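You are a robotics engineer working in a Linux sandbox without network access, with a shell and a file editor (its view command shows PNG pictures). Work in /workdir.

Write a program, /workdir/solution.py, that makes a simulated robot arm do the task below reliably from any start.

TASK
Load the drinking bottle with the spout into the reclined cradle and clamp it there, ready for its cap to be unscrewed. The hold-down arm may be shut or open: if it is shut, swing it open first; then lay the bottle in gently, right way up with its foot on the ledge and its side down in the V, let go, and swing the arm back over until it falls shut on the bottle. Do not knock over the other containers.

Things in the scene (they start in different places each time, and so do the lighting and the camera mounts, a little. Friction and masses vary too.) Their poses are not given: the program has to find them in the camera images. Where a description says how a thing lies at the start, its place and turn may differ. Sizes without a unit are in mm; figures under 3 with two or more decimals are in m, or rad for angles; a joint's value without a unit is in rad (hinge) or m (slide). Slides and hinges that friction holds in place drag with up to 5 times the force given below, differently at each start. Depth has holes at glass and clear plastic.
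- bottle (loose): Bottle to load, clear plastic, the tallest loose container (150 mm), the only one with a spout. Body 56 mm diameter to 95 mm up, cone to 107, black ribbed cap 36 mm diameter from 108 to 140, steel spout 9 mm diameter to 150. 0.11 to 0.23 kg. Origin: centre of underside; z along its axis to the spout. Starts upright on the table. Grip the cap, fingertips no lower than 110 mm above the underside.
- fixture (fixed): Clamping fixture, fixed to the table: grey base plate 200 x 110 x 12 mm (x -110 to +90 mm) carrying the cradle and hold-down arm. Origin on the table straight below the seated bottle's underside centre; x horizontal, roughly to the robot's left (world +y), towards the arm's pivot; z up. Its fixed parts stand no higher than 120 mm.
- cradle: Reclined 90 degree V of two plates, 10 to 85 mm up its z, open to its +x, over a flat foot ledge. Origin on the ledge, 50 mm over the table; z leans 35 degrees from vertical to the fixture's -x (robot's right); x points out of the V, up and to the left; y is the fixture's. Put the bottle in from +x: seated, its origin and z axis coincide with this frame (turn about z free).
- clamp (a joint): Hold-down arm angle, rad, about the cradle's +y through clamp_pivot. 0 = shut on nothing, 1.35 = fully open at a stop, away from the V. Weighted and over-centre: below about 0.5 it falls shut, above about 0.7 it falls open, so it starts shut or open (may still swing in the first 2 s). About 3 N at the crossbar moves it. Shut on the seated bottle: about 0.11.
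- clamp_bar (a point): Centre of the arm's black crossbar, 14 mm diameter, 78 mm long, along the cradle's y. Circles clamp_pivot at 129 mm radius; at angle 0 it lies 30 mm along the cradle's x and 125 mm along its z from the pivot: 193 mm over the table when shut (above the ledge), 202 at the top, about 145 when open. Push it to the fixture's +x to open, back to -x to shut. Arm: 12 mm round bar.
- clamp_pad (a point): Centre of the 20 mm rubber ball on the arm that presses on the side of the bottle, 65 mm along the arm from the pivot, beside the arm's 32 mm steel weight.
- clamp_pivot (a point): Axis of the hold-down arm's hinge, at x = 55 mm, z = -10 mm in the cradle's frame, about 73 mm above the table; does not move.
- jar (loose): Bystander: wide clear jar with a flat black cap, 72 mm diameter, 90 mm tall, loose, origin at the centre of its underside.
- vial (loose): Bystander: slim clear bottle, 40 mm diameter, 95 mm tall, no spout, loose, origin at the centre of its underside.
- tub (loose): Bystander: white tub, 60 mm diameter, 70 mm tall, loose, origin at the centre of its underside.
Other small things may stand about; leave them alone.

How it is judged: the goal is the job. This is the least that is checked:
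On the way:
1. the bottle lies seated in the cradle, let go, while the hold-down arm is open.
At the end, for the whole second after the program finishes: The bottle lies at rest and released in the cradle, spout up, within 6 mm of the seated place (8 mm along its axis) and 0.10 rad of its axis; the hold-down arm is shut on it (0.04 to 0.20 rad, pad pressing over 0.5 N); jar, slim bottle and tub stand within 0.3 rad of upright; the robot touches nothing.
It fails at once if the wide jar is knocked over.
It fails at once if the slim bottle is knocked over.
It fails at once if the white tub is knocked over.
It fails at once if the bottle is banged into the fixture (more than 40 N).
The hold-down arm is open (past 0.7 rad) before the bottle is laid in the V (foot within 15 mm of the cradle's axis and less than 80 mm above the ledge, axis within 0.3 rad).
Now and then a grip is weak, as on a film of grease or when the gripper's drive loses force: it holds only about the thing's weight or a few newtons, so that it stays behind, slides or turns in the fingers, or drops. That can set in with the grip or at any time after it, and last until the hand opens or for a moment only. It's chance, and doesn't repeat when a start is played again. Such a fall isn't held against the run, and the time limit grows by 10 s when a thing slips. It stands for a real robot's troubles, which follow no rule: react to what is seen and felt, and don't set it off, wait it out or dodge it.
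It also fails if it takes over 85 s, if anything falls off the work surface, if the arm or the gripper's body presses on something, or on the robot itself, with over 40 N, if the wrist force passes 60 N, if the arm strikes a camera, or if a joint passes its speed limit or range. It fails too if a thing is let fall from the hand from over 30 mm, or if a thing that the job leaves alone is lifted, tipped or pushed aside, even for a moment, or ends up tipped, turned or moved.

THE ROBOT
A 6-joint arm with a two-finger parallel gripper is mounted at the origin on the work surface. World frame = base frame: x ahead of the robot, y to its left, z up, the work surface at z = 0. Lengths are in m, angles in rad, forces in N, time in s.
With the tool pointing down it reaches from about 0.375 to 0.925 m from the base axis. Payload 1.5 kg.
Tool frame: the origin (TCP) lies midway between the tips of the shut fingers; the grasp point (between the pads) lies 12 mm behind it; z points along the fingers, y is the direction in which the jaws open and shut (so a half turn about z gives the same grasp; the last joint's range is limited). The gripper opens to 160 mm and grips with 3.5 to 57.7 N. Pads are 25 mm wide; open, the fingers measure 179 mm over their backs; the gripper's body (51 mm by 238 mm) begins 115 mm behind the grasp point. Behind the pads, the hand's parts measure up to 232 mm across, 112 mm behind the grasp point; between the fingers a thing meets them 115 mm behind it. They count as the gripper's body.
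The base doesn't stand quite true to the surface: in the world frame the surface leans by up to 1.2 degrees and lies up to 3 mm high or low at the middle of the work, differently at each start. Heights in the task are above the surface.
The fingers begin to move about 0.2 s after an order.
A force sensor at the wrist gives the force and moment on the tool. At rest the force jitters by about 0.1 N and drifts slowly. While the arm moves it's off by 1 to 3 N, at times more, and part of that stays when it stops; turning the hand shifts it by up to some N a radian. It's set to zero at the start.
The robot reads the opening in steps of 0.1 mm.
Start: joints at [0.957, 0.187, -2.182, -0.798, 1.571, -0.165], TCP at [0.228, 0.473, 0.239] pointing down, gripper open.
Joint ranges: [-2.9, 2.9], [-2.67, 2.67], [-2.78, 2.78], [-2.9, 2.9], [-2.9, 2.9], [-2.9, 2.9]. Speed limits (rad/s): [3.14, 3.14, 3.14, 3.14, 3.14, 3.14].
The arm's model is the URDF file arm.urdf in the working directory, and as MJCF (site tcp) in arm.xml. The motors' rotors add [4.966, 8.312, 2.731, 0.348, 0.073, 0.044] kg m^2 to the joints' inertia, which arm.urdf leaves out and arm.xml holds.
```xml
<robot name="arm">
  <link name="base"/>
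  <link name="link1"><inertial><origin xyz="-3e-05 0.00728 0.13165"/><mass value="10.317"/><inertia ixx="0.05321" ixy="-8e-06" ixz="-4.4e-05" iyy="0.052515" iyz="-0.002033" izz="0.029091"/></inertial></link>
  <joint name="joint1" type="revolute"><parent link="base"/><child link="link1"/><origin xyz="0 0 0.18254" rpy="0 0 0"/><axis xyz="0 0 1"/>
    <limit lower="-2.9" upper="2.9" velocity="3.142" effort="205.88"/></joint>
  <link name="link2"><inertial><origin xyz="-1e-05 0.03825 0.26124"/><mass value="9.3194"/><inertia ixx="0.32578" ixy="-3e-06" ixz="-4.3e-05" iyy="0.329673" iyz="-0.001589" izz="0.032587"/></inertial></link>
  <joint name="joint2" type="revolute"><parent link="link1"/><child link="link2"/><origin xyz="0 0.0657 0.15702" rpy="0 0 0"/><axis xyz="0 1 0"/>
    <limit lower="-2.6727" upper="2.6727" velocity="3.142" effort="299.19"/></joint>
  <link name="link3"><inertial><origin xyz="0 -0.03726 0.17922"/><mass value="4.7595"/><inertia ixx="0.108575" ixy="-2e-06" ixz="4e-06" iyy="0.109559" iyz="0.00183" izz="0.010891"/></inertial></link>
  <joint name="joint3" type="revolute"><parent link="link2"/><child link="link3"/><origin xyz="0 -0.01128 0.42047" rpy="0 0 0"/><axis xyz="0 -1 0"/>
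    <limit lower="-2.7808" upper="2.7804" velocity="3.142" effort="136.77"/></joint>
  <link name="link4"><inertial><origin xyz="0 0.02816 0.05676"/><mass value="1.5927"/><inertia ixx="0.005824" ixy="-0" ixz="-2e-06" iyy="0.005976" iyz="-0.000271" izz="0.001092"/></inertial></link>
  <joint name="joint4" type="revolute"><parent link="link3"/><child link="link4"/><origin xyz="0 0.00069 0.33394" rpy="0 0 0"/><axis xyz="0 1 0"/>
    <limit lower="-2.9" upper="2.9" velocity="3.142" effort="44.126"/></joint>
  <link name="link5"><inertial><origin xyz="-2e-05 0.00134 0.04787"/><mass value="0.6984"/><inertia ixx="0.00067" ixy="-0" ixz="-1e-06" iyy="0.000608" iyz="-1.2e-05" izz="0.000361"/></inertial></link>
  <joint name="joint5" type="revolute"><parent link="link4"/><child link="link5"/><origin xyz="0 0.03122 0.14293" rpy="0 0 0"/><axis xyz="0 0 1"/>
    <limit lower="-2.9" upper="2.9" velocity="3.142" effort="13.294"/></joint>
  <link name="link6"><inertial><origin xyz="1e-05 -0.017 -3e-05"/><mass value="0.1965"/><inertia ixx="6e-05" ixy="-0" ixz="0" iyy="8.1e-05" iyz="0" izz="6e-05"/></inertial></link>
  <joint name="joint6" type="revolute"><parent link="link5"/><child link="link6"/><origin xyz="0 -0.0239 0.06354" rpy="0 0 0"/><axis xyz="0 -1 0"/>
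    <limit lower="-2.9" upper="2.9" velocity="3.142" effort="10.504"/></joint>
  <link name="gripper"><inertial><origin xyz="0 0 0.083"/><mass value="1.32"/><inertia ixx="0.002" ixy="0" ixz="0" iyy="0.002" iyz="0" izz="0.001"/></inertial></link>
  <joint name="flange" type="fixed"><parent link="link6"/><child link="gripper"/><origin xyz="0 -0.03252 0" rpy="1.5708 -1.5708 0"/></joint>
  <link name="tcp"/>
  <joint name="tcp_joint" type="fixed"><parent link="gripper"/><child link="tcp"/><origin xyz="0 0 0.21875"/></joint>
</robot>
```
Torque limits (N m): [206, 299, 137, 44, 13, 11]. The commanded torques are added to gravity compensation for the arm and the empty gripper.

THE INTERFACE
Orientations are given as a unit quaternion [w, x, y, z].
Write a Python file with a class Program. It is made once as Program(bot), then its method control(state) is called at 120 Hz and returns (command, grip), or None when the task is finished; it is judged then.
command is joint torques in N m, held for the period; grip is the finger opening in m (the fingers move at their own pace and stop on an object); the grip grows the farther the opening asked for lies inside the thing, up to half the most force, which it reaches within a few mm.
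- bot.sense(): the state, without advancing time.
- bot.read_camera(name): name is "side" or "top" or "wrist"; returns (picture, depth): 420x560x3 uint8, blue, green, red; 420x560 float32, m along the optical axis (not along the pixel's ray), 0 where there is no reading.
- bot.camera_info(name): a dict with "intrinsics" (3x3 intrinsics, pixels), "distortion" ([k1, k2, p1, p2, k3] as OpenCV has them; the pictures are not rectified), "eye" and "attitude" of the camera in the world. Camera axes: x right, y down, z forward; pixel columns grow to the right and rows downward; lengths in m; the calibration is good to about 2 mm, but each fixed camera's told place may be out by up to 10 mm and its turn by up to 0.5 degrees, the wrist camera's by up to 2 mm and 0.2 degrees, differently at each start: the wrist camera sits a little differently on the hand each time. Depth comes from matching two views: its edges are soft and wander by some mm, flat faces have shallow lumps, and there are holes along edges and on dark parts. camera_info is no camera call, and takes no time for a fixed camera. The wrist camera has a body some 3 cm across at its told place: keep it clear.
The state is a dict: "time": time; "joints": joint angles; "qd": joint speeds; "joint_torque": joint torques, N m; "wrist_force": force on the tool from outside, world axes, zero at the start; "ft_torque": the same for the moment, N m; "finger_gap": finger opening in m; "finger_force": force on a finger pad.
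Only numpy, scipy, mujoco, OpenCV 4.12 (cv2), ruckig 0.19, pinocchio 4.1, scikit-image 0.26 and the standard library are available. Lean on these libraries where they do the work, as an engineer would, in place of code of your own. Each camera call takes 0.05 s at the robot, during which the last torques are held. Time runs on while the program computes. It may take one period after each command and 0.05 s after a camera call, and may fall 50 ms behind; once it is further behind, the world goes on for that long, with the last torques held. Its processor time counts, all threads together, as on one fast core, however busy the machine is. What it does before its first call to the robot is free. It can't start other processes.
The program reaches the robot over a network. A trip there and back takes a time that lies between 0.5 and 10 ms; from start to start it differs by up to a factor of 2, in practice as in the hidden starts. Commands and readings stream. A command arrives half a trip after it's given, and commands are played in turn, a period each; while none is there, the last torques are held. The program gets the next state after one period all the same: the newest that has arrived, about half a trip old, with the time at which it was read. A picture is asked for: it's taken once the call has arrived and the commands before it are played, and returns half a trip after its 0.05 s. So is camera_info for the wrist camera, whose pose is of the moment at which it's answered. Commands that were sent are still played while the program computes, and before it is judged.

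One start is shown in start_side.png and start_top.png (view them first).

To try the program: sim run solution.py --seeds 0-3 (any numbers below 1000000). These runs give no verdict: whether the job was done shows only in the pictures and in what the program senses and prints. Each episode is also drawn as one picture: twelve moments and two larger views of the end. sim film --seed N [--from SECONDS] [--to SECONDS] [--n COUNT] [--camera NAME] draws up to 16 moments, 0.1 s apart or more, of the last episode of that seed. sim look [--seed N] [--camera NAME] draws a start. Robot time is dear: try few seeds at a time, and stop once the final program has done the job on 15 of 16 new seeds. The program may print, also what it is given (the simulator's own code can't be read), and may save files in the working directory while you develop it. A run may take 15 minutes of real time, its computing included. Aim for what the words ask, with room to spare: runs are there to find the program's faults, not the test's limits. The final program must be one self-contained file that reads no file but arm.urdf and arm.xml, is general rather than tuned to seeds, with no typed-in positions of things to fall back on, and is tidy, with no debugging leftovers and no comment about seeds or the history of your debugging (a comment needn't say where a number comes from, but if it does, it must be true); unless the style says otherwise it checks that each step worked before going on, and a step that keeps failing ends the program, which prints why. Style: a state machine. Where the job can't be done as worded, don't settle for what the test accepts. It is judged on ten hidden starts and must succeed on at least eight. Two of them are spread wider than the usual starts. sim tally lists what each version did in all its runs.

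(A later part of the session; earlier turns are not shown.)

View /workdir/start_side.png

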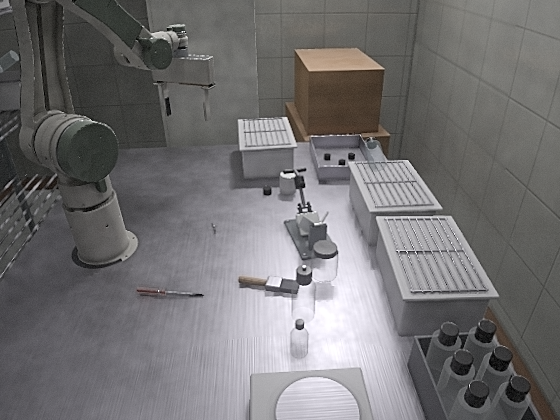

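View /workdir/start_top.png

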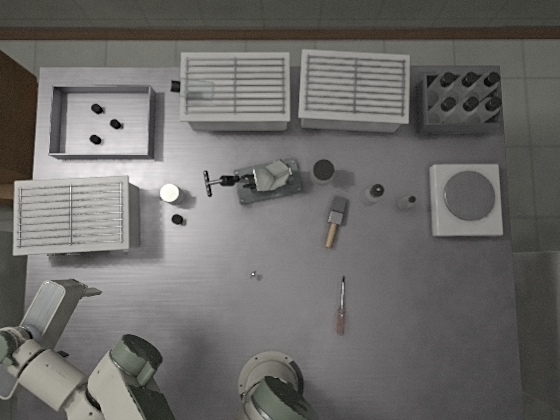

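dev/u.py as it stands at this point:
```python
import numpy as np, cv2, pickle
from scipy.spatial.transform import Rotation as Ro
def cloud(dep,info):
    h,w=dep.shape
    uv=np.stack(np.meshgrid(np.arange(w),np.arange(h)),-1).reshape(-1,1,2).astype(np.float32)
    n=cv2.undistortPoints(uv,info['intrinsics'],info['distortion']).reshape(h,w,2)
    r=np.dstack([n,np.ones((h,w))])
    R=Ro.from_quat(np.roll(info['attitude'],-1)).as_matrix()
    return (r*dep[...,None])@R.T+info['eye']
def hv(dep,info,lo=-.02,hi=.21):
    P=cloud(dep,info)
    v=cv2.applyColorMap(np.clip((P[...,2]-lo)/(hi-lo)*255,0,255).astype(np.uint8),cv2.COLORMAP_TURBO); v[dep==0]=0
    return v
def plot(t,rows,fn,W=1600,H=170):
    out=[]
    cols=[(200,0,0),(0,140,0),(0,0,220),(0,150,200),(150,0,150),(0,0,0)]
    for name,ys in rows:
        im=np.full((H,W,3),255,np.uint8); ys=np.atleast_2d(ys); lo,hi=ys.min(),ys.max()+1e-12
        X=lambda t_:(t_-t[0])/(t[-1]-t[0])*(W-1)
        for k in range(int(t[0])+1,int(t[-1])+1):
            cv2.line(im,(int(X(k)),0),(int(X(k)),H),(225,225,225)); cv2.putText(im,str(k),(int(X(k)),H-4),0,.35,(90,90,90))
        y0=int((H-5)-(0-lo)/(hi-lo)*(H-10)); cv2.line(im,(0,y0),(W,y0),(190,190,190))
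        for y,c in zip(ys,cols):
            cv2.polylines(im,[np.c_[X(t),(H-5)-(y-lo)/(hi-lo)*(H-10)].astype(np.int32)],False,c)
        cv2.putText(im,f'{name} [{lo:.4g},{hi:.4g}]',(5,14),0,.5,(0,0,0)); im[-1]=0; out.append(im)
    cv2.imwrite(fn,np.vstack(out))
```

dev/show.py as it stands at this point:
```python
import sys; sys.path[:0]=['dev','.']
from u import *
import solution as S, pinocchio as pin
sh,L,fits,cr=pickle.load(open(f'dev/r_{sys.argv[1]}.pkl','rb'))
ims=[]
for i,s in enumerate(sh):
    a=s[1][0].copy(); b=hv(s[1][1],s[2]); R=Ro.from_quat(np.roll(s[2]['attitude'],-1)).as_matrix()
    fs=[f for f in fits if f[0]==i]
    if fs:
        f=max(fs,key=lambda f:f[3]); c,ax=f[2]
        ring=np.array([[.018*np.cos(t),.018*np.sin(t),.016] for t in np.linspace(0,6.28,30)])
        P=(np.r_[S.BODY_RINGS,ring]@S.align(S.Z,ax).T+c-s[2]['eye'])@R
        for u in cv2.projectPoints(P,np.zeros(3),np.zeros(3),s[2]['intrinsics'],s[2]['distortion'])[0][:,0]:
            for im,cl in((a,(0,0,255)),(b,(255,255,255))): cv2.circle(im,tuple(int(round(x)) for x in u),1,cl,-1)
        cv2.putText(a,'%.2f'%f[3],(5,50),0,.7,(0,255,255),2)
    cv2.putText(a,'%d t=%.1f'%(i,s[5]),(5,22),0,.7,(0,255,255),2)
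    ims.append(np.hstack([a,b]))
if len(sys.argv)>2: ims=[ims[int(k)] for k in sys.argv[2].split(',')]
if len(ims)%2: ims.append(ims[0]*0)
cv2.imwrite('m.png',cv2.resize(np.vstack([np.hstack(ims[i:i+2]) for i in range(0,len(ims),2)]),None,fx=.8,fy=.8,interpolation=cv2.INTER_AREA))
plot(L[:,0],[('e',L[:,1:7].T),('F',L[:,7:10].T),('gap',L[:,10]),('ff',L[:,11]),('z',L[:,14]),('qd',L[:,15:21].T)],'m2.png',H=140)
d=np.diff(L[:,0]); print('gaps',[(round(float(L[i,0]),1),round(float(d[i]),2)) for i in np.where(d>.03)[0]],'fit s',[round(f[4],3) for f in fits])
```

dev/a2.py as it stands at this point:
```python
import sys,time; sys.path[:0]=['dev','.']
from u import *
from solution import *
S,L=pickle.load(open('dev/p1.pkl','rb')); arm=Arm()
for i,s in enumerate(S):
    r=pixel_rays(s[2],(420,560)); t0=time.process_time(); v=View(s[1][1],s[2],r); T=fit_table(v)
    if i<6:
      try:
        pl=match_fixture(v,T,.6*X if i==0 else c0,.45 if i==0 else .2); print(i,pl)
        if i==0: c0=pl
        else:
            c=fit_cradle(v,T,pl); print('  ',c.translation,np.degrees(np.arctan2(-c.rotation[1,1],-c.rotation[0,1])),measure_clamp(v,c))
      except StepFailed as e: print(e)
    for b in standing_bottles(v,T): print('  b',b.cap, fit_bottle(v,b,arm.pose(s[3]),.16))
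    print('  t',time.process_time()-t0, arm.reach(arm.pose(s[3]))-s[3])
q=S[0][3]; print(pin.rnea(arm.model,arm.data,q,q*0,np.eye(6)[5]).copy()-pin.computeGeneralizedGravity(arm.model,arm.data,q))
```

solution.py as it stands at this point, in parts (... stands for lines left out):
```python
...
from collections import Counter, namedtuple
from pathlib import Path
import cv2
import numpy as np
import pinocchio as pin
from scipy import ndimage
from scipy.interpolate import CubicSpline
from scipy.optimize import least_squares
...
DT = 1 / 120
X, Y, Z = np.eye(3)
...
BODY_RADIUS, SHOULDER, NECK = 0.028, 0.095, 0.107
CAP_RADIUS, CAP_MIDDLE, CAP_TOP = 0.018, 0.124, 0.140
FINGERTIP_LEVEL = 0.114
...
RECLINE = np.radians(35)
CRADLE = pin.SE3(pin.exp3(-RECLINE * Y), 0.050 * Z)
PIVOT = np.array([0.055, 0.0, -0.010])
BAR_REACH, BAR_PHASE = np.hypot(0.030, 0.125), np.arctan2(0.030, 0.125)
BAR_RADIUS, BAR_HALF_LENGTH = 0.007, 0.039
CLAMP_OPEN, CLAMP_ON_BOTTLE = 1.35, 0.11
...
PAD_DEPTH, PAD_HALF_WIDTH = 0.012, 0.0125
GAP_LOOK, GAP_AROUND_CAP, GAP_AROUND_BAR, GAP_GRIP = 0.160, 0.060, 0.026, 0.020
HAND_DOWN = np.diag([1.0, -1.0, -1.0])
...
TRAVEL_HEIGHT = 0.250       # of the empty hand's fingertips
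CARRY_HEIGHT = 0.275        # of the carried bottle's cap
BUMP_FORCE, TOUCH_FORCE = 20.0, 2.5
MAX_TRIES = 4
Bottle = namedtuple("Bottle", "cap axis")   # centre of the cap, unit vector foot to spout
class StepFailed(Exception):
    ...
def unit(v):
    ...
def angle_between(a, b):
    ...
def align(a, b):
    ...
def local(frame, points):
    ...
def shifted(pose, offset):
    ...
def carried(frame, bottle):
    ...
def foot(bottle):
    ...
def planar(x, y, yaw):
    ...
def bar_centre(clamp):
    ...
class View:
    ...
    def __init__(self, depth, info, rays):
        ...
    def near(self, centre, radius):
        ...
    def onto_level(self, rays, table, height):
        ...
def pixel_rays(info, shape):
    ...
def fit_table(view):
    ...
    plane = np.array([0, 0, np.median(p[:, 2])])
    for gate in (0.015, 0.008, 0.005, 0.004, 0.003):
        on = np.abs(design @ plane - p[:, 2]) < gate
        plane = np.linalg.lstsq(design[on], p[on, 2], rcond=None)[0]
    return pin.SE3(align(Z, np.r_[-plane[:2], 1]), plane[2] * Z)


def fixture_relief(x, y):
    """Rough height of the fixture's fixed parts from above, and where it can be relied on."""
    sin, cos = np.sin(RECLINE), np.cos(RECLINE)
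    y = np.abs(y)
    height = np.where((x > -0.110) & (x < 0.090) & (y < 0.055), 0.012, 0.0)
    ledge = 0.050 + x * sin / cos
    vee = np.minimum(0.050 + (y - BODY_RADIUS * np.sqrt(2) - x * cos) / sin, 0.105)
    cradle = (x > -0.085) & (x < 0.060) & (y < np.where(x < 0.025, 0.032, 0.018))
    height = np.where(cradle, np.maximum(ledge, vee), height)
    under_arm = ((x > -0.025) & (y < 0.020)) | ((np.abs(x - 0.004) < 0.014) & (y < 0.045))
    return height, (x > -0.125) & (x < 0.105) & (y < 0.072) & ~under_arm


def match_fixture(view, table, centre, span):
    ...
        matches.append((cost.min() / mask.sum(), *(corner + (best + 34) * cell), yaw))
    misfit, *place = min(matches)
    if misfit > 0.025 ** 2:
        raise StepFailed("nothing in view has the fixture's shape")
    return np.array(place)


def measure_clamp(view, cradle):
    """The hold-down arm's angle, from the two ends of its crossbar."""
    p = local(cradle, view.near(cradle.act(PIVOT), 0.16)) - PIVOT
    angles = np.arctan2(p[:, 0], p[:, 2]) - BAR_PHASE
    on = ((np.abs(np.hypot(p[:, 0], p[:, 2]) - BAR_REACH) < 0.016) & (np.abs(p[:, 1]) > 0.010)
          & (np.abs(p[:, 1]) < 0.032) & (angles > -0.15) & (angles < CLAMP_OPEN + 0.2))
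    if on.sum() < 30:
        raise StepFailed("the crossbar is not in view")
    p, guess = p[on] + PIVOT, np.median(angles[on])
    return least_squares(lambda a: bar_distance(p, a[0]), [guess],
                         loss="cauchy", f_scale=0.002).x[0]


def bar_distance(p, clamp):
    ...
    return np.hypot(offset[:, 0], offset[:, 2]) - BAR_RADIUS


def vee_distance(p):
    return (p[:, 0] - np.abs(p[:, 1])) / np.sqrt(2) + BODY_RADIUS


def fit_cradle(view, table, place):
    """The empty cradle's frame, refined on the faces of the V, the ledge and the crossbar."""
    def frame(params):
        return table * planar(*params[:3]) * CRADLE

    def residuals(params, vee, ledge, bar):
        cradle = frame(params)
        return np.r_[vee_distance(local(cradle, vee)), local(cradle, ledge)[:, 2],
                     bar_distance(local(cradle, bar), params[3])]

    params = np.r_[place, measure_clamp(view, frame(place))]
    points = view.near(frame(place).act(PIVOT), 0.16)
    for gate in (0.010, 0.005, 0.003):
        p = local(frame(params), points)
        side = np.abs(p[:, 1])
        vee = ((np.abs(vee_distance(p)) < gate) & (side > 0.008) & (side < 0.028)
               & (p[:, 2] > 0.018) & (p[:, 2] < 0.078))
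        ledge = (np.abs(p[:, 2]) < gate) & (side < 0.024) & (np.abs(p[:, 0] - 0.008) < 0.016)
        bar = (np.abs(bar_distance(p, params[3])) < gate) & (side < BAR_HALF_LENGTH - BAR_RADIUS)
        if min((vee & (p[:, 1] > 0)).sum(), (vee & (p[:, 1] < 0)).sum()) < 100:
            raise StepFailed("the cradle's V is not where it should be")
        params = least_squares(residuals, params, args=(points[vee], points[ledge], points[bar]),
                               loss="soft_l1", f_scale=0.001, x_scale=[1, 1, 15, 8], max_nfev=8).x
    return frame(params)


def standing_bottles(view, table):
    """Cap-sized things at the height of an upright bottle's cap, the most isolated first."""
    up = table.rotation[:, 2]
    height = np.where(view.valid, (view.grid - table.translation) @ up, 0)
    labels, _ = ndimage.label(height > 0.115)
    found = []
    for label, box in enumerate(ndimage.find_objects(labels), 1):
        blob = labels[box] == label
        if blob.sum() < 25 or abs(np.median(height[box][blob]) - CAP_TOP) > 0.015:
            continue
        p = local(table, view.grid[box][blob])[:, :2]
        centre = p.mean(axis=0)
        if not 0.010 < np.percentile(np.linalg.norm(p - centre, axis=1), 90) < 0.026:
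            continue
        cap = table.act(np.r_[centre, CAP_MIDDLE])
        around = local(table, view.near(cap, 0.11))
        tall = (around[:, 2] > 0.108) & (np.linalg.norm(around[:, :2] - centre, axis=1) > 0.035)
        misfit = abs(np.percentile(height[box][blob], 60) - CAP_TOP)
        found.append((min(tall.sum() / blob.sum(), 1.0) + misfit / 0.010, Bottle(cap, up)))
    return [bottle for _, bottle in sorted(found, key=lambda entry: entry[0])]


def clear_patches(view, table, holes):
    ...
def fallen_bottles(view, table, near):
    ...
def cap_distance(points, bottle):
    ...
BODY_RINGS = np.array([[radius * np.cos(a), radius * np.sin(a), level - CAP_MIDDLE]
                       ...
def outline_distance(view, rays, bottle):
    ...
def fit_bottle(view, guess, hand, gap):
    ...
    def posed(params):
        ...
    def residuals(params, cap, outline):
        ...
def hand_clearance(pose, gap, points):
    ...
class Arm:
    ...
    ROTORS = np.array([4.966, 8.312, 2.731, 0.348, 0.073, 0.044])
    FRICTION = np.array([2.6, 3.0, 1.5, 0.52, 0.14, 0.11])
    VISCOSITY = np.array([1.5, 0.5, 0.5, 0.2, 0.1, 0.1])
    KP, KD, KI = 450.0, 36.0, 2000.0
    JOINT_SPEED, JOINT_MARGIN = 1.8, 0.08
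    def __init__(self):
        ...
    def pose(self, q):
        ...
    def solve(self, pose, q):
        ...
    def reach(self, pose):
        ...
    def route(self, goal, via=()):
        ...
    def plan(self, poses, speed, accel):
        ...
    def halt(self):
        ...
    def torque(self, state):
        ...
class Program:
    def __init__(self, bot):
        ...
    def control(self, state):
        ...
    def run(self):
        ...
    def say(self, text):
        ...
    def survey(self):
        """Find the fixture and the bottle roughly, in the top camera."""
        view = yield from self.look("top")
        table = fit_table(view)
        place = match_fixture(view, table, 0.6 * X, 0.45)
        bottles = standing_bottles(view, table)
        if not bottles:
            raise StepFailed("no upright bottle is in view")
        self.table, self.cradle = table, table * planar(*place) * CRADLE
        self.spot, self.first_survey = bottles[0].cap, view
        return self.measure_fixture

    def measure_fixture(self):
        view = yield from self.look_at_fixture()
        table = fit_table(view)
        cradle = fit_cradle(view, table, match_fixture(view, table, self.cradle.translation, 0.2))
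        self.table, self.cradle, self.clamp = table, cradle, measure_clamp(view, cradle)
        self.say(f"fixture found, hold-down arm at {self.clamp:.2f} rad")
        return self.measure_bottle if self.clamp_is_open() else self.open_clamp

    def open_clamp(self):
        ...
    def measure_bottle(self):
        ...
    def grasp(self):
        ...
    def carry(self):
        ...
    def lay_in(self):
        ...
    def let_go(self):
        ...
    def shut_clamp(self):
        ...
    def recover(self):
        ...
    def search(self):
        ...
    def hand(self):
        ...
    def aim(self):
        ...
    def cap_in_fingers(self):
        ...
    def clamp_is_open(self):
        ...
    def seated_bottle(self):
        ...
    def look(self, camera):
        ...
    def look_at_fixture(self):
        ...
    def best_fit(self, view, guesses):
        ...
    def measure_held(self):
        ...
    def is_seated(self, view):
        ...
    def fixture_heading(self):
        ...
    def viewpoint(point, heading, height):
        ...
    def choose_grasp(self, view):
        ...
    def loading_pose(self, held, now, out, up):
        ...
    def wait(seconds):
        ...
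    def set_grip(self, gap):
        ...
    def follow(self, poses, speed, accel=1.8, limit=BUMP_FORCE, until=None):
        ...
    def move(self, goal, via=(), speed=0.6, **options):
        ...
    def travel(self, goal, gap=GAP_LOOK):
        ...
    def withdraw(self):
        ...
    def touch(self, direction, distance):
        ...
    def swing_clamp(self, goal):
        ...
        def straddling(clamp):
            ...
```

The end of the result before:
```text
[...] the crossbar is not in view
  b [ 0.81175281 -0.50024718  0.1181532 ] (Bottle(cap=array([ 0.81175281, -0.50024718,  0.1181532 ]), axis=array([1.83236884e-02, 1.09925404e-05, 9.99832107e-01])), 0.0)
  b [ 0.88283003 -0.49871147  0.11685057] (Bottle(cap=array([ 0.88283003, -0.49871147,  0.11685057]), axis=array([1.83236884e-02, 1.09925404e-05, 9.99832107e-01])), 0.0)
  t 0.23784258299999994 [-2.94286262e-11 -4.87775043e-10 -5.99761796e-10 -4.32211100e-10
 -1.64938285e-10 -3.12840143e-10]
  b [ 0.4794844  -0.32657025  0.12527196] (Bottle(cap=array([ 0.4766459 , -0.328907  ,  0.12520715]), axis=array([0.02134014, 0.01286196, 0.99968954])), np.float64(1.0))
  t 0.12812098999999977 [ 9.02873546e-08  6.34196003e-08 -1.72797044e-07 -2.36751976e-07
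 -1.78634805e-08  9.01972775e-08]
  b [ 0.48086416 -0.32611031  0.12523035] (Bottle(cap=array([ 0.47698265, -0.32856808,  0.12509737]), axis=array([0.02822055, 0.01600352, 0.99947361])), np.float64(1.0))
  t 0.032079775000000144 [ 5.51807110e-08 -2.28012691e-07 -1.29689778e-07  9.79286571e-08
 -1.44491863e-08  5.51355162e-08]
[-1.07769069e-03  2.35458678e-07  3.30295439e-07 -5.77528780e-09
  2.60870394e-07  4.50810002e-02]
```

```bash
cd /workdir; cat > dev/a3.py <<'E'
import sys,time; sys.path[:0]=['dev','.']
from u import *
from solution import *
S,L=pickle.load(open('dev/p1.pkl','rb')); out=[]
col=lambda r: cv2.resize(cv2.applyColorMap(np.clip((r+.02)/.16*255,0,255).astype(np.uint8),cv2.COLORMAP_TURBO)*(r>-.5)[...,None].astype(np.uint8),(560,560),interpolation=0)
for s in S[:2]:
    view=View(s[1][1],s[2],pixel_rays(s[2],(420,560))); table=fit_table(view)
    cell=.004; span=.14; size, corner = int(2 * span / cell), np.array([.633,.098]) - span
    p = local(table, view.points)
    index = np.round((p[:, :2] - corner) / cell).astype(int)
    inside = np.all((index >= 0) & (index < size), axis=1)
    flat = index[inside] @ [size, 1]
    count = np.bincount(flat, minlength=size ** 2).reshape(size, size)
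    total = np.bincount(flat, np.clip(p[inside, 2], -0.02, 0.12), size ** 2).reshape(size, size)
    out.append(col(np.where(count>0,total/np.maximum(count,1),-1)))
u, v = np.mgrid[-35:35, -35:35] * cell; cos,sin=np.cos(1.887),np.sin(1.887)
m,k=fixture_relief(cos * u + sin * v, cos * v - sin * u); out.append(col(np.where(k,m,-1)))
cv2.imwrite('m.png',np.hstack(out))
E
python3 dev/a3.py
```

View /workdir/m.png

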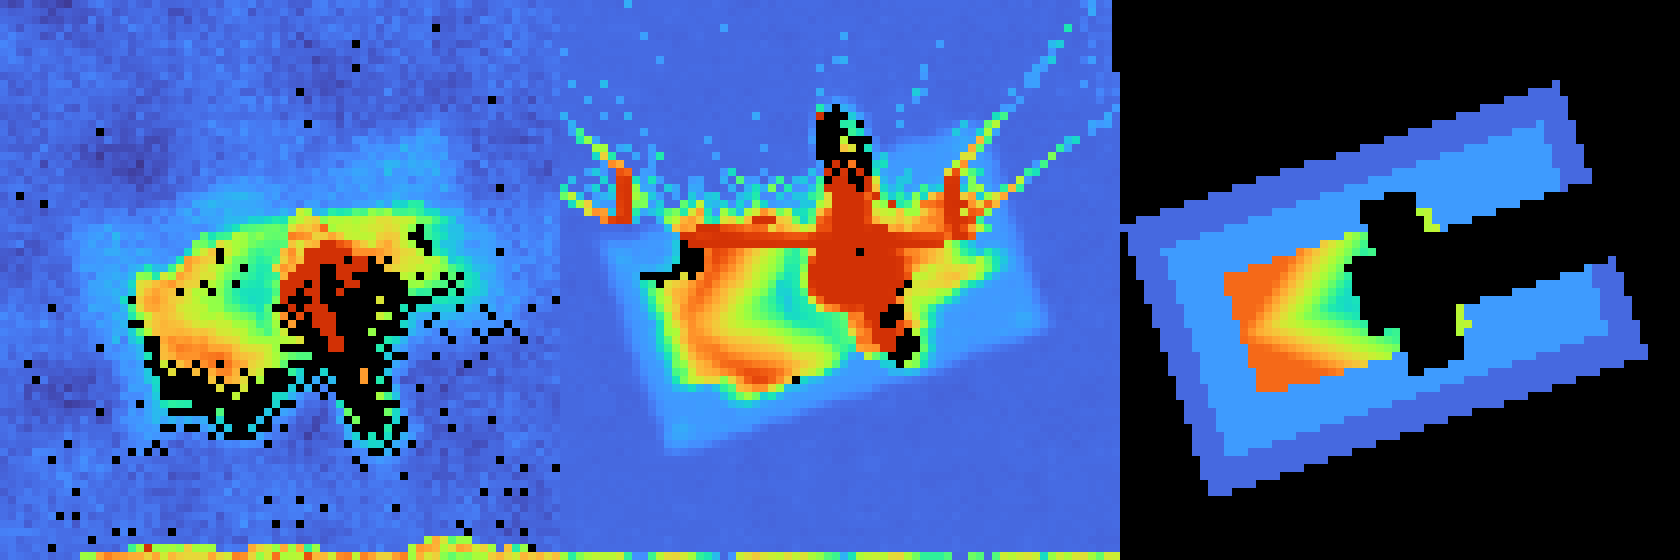

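```bash
cd /workdir; cat > dev/ed.py <<'E'
class Ed:
    def __init__(s,f='solution.py'): s.f=f; s.t=open(f).read()
    def rep(s,a,b):
        assert s.t.count(a)==1,(s.t.count(a),a); s.t=s.t.replace(a,b)
    def span(s,a,b,new):
        i=s.t.index(a); j=s.t.index(b,i); s.t=s.t[:i]+new+s.t[j:]
    def save(s): open(s.f,'w').write(s.t)
E
PYTHONPATH=dev python3 - <<'E'
from ed import Ed
e=Ed()
e.span('def fixture_relief','def measure_clamp','''def fixture_relief(x, y, is_open):
    """Rough height of the fixture from above, cut off at 120 mm, and the area it covers."""
    def block(start, end, half_width):
        return (x > start) & (x < end) & (np.abs(y) < half_width)

    sin, cos = np.sin(RECLINE), np.cos(RECLINE)
    ledge = 0.050 + x * sin / cos
    vee = np.minimum(0.050 + (np.abs(y) - BODY_RADIUS * np.sqrt(2) - x * cos) / sin, 0.100)
    cradle = block(-0.085, 0, 0.027) | block(-0.065, 0.027, 0.034) | block(0, 0.062, 0.020)
    height = np.where(cradle, np.maximum(ledge, vee), 0.012 * block(-0.110, 0.090, 0.055))
    if is_open:
        height[block(0.070, 0.160, 0.007) | block(0.092, 0.130, 0.016)
               | block(0.150, 0.164, BAR_HALF_LENGTH)] = 0.12
    else:
        height[block(-0.018, 0.030, 0.016) | block(-0.003, 0.011, BAR_HALF_LENGTH)] = 0.12
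    return ndimage.gaussian_filter(height, 0.8), block(-0.125, 0.105, 0.072) | block(0, 0.17, 0.045)


def match_fixture(view, table, centre, span):
    """Rough (x, y, yaw) of the fixture on the table, by matching its relief near centre."""
    def correlate(image, template):
        return cv2.matchTemplate(np.float32(image), np.float32(template), cv2.TM_CCORR)

    cell, half = 0.004, 44
    size, corner = int(2 * span / cell), centre[:2] - span
    p = local(table, view.points)
    index = np.round((p[:, :2] - corner) / cell).astype(int)
    inside = np.all((index >= 0) & (index < size), axis=1) & (p[:, 2] < 0.215)
    flat = index[inside] @ [size, 1]
    count = np.bincount(flat, minlength=size ** 2).reshape(size, size)
    total = np.bincount(flat, np.clip(p[inside, 2], -0.02, 0.12), size ** 2).reshape(size, size)
    relief, seen = total / np.maximum(count, 1), count > 0
    squares = np.where(seen, relief, 0.035) ** 2    # a cell that is not seen costs a fixed sum
    u, v = np.mgrid[-half:half + 1, -half:half + 1] * cell
    matches = []
    for yaw in np.pi / 2 + np.linspace(-0.9, 0.9, 19):
        cos, sin = np.cos(yaw), np.sin(yaw)
        for is_open in (False, True):
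            model, area = fixture_relief(cos * u + sin * v, cos * v - sin * u, is_open)
            cost = (correlate(squares, area) - 2 * correlate(relief, model * area)
                    + correlate(seen, model ** 2 * area)) / area.sum()
            best = np.array(np.unravel_index(cost.argmin(), cost.shape))
            matches.append((cost.min(), *(corner + (best + half) * cell), yaw))
    misfit, *place = min(matches)
    if misfit > 0.030 ** 2:
        raise StepFailed("nothing in view has the fixture's shape")
    return np.array(place)


''')
e.rep('0.6 * X, 0.45)','0.6 * X, 0.52)'); e.rep('translation, 0.2))','translation, 0.24))')
e.save()
E
sed -i 's/.45 if i==0 else .2)/.52 if i==0 else .24)/; /  b.,b.cap/d; s/, arm.reach.*/)/' dev/a2.py
sed 's/^    if misfit > 0.030/    print("misfit",misfit**.5)\n&/' solution.py > dev/solx.py; sed 's/from solution/from solx/' dev/a2.py > dev/a2x.py; python3 dev/a2x.py
```

```text
misfit 0.016496298701800898
0 [0.632      0.112      1.87079633]
  t 0.4572361420000002
misfit 0.01752124402796512
1 [0.632      0.1        1.87079633]
   [0.63229592 0.09776615 0.04821274] 18.990435597111354 -0.009566924902020404
  t 0.438949528
misfit 0.016957982285575046
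2 [0.632      0.092      1.87079633]
   [0.63188202 0.09650361 0.04819494] 17.60197374178668 -0.007953353292099235
  t 0.438842717
misfit 0.02343115280496952
3 [0.64       0.096      1.87079633]
   [0.63285063 0.0971719  0.04779661] 18.04299681924485 -0.0034926097936196104
  t 0.4237725160000001
misfit 0.022462675313502906
4 [0.632      0.1        1.87079633]
the cradle's V is not where it should be
  t 0.35971119399999996
misfit 0.023995560821682662
5 [0.628      0.096      1.97079633]
   [0.63301452 0.09800877 0.04740989] 17.871869848586396 -0.0028175475083529445
  t 0.4311757599999999
  t 0.007235555999999921
  t 0.006684865999999623
[-1.07769069e-03  2.35458678e-07  3.30295439e-07 -5.77528780e-09
  2.60870394e-07  4.50810002e-02]
```

```bash
cd /workdir; PYTHONPATH=dev python3 - <<'E'
from ed import Ed
e=Ed()
e.span('def fit_cradle','def standing_bottles','''def fit_cradle(view, table, place):
    """The empty cradle's frame, refined on the V, the ledge, the crossbar and the base plate."""
    def frame(params):
        return table * planar(*params[:3]) * CRADLE

    def residuals(params, vee, ledge, bar, *edges):
        cradle = frame(params)
        # The plate's long edges are soft in the depth picture: use only their direction.
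        skews = [(edge - edge.mean(axis=0)) @ cradle.rotation[:, 1] for edge in edges if len(edge)]
        return np.concatenate([vee_distance(local(cradle, vee)), local(cradle, ledge)[:, 2],
                               bar_distance(local(cradle, bar), params[3]), *skews])

    params = np.r_[place, measure_clamp(view, frame(place))]
    points = view.near(frame(place).act(PIVOT), 0.18)
    for gate in (0.010, 0.005, 0.003):
        p = local(frame(params), points)
        x, y, z = local(table * planar(*params[:3]), points).T
        side = np.abs(y)
        vee = ((np.abs(vee_distance(p)) < gate) & (side > 0.008) & (side < 0.028)
               & (p[:, 2] > 0.018) & (p[:, 2] < 0.078))
        ledge = (np.abs(p[:, 2]) < gate) & (side < 0.024) & (np.abs(p[:, 0] - 0.008) < 0.016)
        bar = (np.abs(bar_distance(p, params[3])) < gate) & (side < BAR_HALF_LENGTH - BAR_RADIUS)
        edge = ((np.abs(side - 0.055) < gate + 0.002) & (np.abs(z - 0.006) < 0.003)
                & (np.abs(x + 0.010) < 0.088))
        if min((vee & (y > 0)).sum(), (vee & (y < 0)).sum()) < 100:
            raise StepFailed("the cradle's V is not where it should be")
        parts = [points[part] for part in (vee, ledge, bar, edge & (y > 0), edge & (y < 0))]
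        params = least_squares(residuals, params, args=parts, loss="soft_l1", f_scale=0.001,
                               x_scale=[1, 1, 15, 8], max_nfev=8).x
    return frame(params)


''')
e.save()
E
python3 dev/a2.py; cat solution.py dev/tail.py > dev/run.py; sim run dev/run.py --seeds 0-1
```

```text
0 [0.632      0.112      1.87079633]
  t 0.448941327
1 [0.632      0.1        1.87079633]
   [0.63250177 0.09783372 0.04820913] 18.61431532882416 -0.009573747904752978
  t 0.43775267500000004
2 [0.632      0.092      1.87079633]
   [0.63154988 0.09640911 0.04820098] 18.235160353197774 -0.008088189020436993
  t 0.44113984699999986
3 [0.64       0.096      1.87079633]
   [0.632662   0.09713676 0.04779977] 18.3975554127116 -0.0033347602564287363
  t 0.43194848200000013
4 [0.632      0.1        1.87079633]
the cradle's V is not where it should be
  t 0.35986001599999984
5 [0.628      0.096      1.97079633]
   [0.63289558 0.09792189 0.04741207] 18.077442387251978 -0.0025256352210757844
  t 0.43743141800000007
  t 0.014519221000000027
  t 0.01098308899999978
[-1.07769069e-03  2.35458678e-07  3.30295439e-07 -5.77528780e-09
  2.60870394e-07  4.50810002e-02]
seed 0: ran (6.94 s, 0.69 s of it while the program computed)
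  peaks (forces smoothed over 0.04 s; joint_speed as a share of its limit): {'wrist_N': 2.21, 'joint_speed': 0.38}
  printed:
    [  2.6 s] measure_fixture failed: the crossbar is not in view
    [  3.5 s] measure_fixture failed: the crossbar is not in view
    [  4.3 s] measure_fixture failed: the crossbar is not in view
    [  5.2 s] measure_fixture failed: the crossbar is not in view
    [  5.6 s] giving up after 4 tries of measure_fixture: measure_fixture failed: the crossbar is not in view
    tag 1801 scores [] cradle [ 0.676 -0.017  0.054] -0.3
seed 1: ran (41.06 s, 0.44 s of it while the program computed)
  peaks (forces smoothed over 0.04 s; joint_speed as a share of its limit): {'wrist_N': 4.7, 'joint_speed': 0.57}
  printed:
    [  2.2 s] fixture found, hold-down arm at -0.00 rad
    [ 10.2 s] measure_bottle failed: there is no way to get the fingers to the cap
    [ 17.7 s] measure_bottle failed: there is no way to get the fingers to the cap
    [ 25.1 s] measure_bottle failed: there is no way to get the fingers to the cap
    [ 34.7 s] measure_bottle failed: there is no way to get the fingers to the cap
    [ 39.6 s] giving up after 4 tries of measure_bottle: measure_bottle failed: there is no way to get the fingers to the cap
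    tag 6045 scores [1.0, 0.0, 1.0, 0.0, 1.0, 0.0, 1.0, 0.0] cradle [0.633 0.097 0.048] 0.31
seed 0 drawn, picture: /workdir/pics/film_4_0.png
seed 1 drawn, picture: /workdir/pics/film_4_1.png
2 run
```

```bash
cd /workdir; python3 dev/show.py 1801 0,1; cp m.png m3.png; python3 dev/show.py 6045 2,3; python3 -c "
import cv2,numpy as np
cv2.imwrite('m.png',np.vstack([cv2.imread('m3.png'),cv2.imread('m.png')]))"
```

View /workdir/m.png

View /workdir/m2.png

```text
gaps [(0.2, 0.29), (2.2, 0.24), (8.5, 0.08), (10.1, 0.08), (12.4, 0.07), (14.3, 0.07), (14.8, 0.07), (17.5, 0.08), (19.8, 0.07), (21.8, 0.07), (22.2, 0.07), (25.0, 0.07), (27.3, 0.08), (29.2, 0.07), (29.7, 0.07), (30.1, 0.07), (30.5, 0.07), (30.9, 0.07), (31.4, 0.07), (31.8, 0.07), (34.5, 0.08), (36.8, 0.07), (38.8, 0.07), (39.2, 0.07)] fit s [0.02, 0.0, 0.02, 0.004, 0.016, 0.004, 0.02, 0.004]
Traceback (most recent call last):
  File "/workdir/dev/show.py", line 21, in <module>
    plot(L[:,0],[('e',L[:,1:7].T),('F',L[:,7:10].T),('gap',L[:,10]),('ff',L[:,11]),('z',L[:,14]),('qd',L[:,15:21].T)],'m2.png',H=140)
    ~~~~^^^^^^^^^^^^^^^^^^^^^^^^^^^^^^^^^^^^^^^^^^^^^^^^^^^^^^^^^^^^^^^^^^^^^^^^^^^^^^^^^^^^^^^^^^^^^^^^^^^^^^^^^^^^^^^^^^^^^^^^^^^^^
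  File "/workdir/dev/u.py", line 22, in plot
    y0=int((H-5)-(0-lo)/(hi-lo)*(H-10)); cv2.line(im,(0,y0),(W,y0),(190,190,190))
                                         ~~~~~~~~^^^^^^^^^^^^^^^^^^^^^^^^^^^^^^^^
cv2.error: OpenCV(4.12.0) :-1: error: (-5:Bad argument) in function 'line'
> Overload resolution failed:
>  - Can't parse 'pt1'. Sequence item with index 1 has a wrong type
>  - Can't parse 'pt1'. Sequence item with index 1 has a wrong type
```

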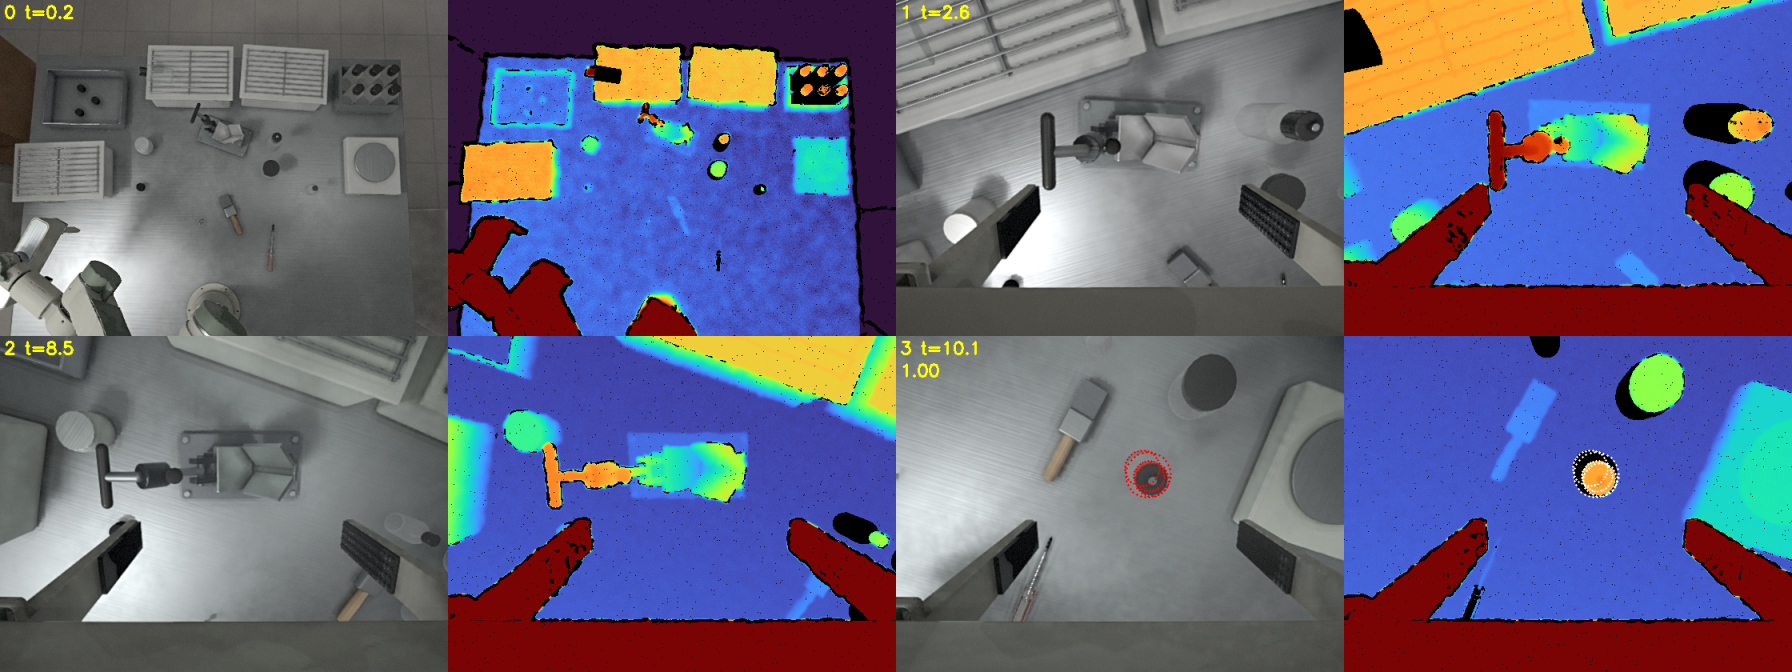

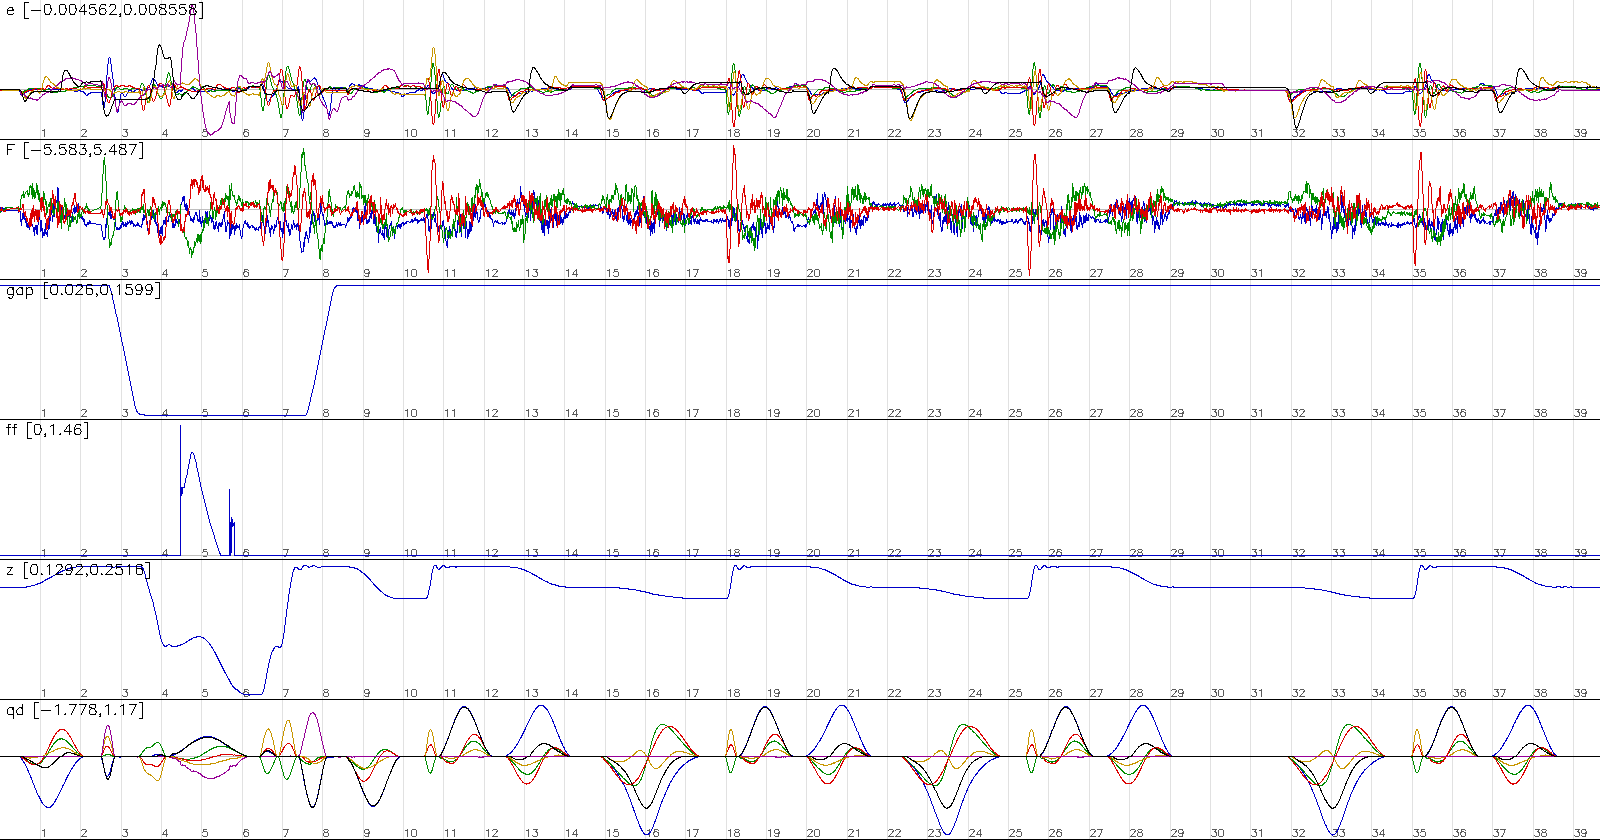

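```bash
cd /workdir; sed -i 's/y0=int((H-5)-(0-lo)\/(hi-lo)\*(H-10))/y0=int(np.clip((H-5)-(0-lo)\/(hi-lo)*(H-10),-9,999))/' dev/u.py; cat > dev/a4.py <<'E'
import sys,time,glob; sys.path[:0]=['dev','.']
from u import *
from solx import *
for f in sorted(glob.glob('dev/r_*.pkl')):
    sh,L,fits,cr=pickle.load(open(f,'rb')); print(f)
    try:
        s=sh[0]; v=View(s[1][1],s[2],pixel_rays(s[2],(420,560))); T=fit_table(v); pl=match_fixture(v,T,.6*X,.52); print(pl,T.rotation[:,2])
        s=sh[1]; v=View(s[1][1],s[2],pixel_rays(s[2],(420,560))); T=fit_table(v); pl=match_fixture(v,T,pl,.24); print(pl,T.rotation[:,2],T.translation)
        p=local(T*planar(*pl),v.points); k=(p[:,0]>.12)&(p[:,0]<.2)&(p[:,1]>.012)&(p[:,1]<.03)&(p[:,2]>.12)&(p[:,2]<.21); print('bar',np.median(p[k],0),CRADLE.act(bar_centre(1.35)))
        c=fit_cradle(v,T,pl); print(c.translation,measure_clamp(v,c))
    except StepFailed as e: print(e)
E
sed 's/^    if misfit > 0.030/    print("misfit",misfit**.5)\n&/' solution.py > dev/solx.py; python3 -W ignore dev/a4.py
```

```text
dev/r_1801.pkl
misfit 0.025008557781867814
[ 0.676      -0.016       1.27079633] [ 0.00490157 -0.01125985  0.99992459]
misfit 0.02775195595657238
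[ 0.62       -0.064       2.47079633] [ 4.64579634e-04 -1.39423081e-02  9.99902693e-01] [0.         0.         0.00798605]
bar [nan nan nan] [0.15716677 0.         0.14552719]
the crossbar is not in view
dev/r_6045.pkl
misfit 0.01591439665521287
[0.632      0.112      1.87079633] [ 0.01792572 -0.00602765  0.99982115]
misfit 0.01686849457519016
[0.632      0.092      1.87079633] [1.76777392e-02 4.00465522e-04 9.99843656e-01] [0.         0.         0.00938266]
bar [0.12180314 0.02994428 0.20790143] [0.15716677 0.         0.14552719]
[0.63273716 0.09745029 0.04816433] -0.002213076785611526
```

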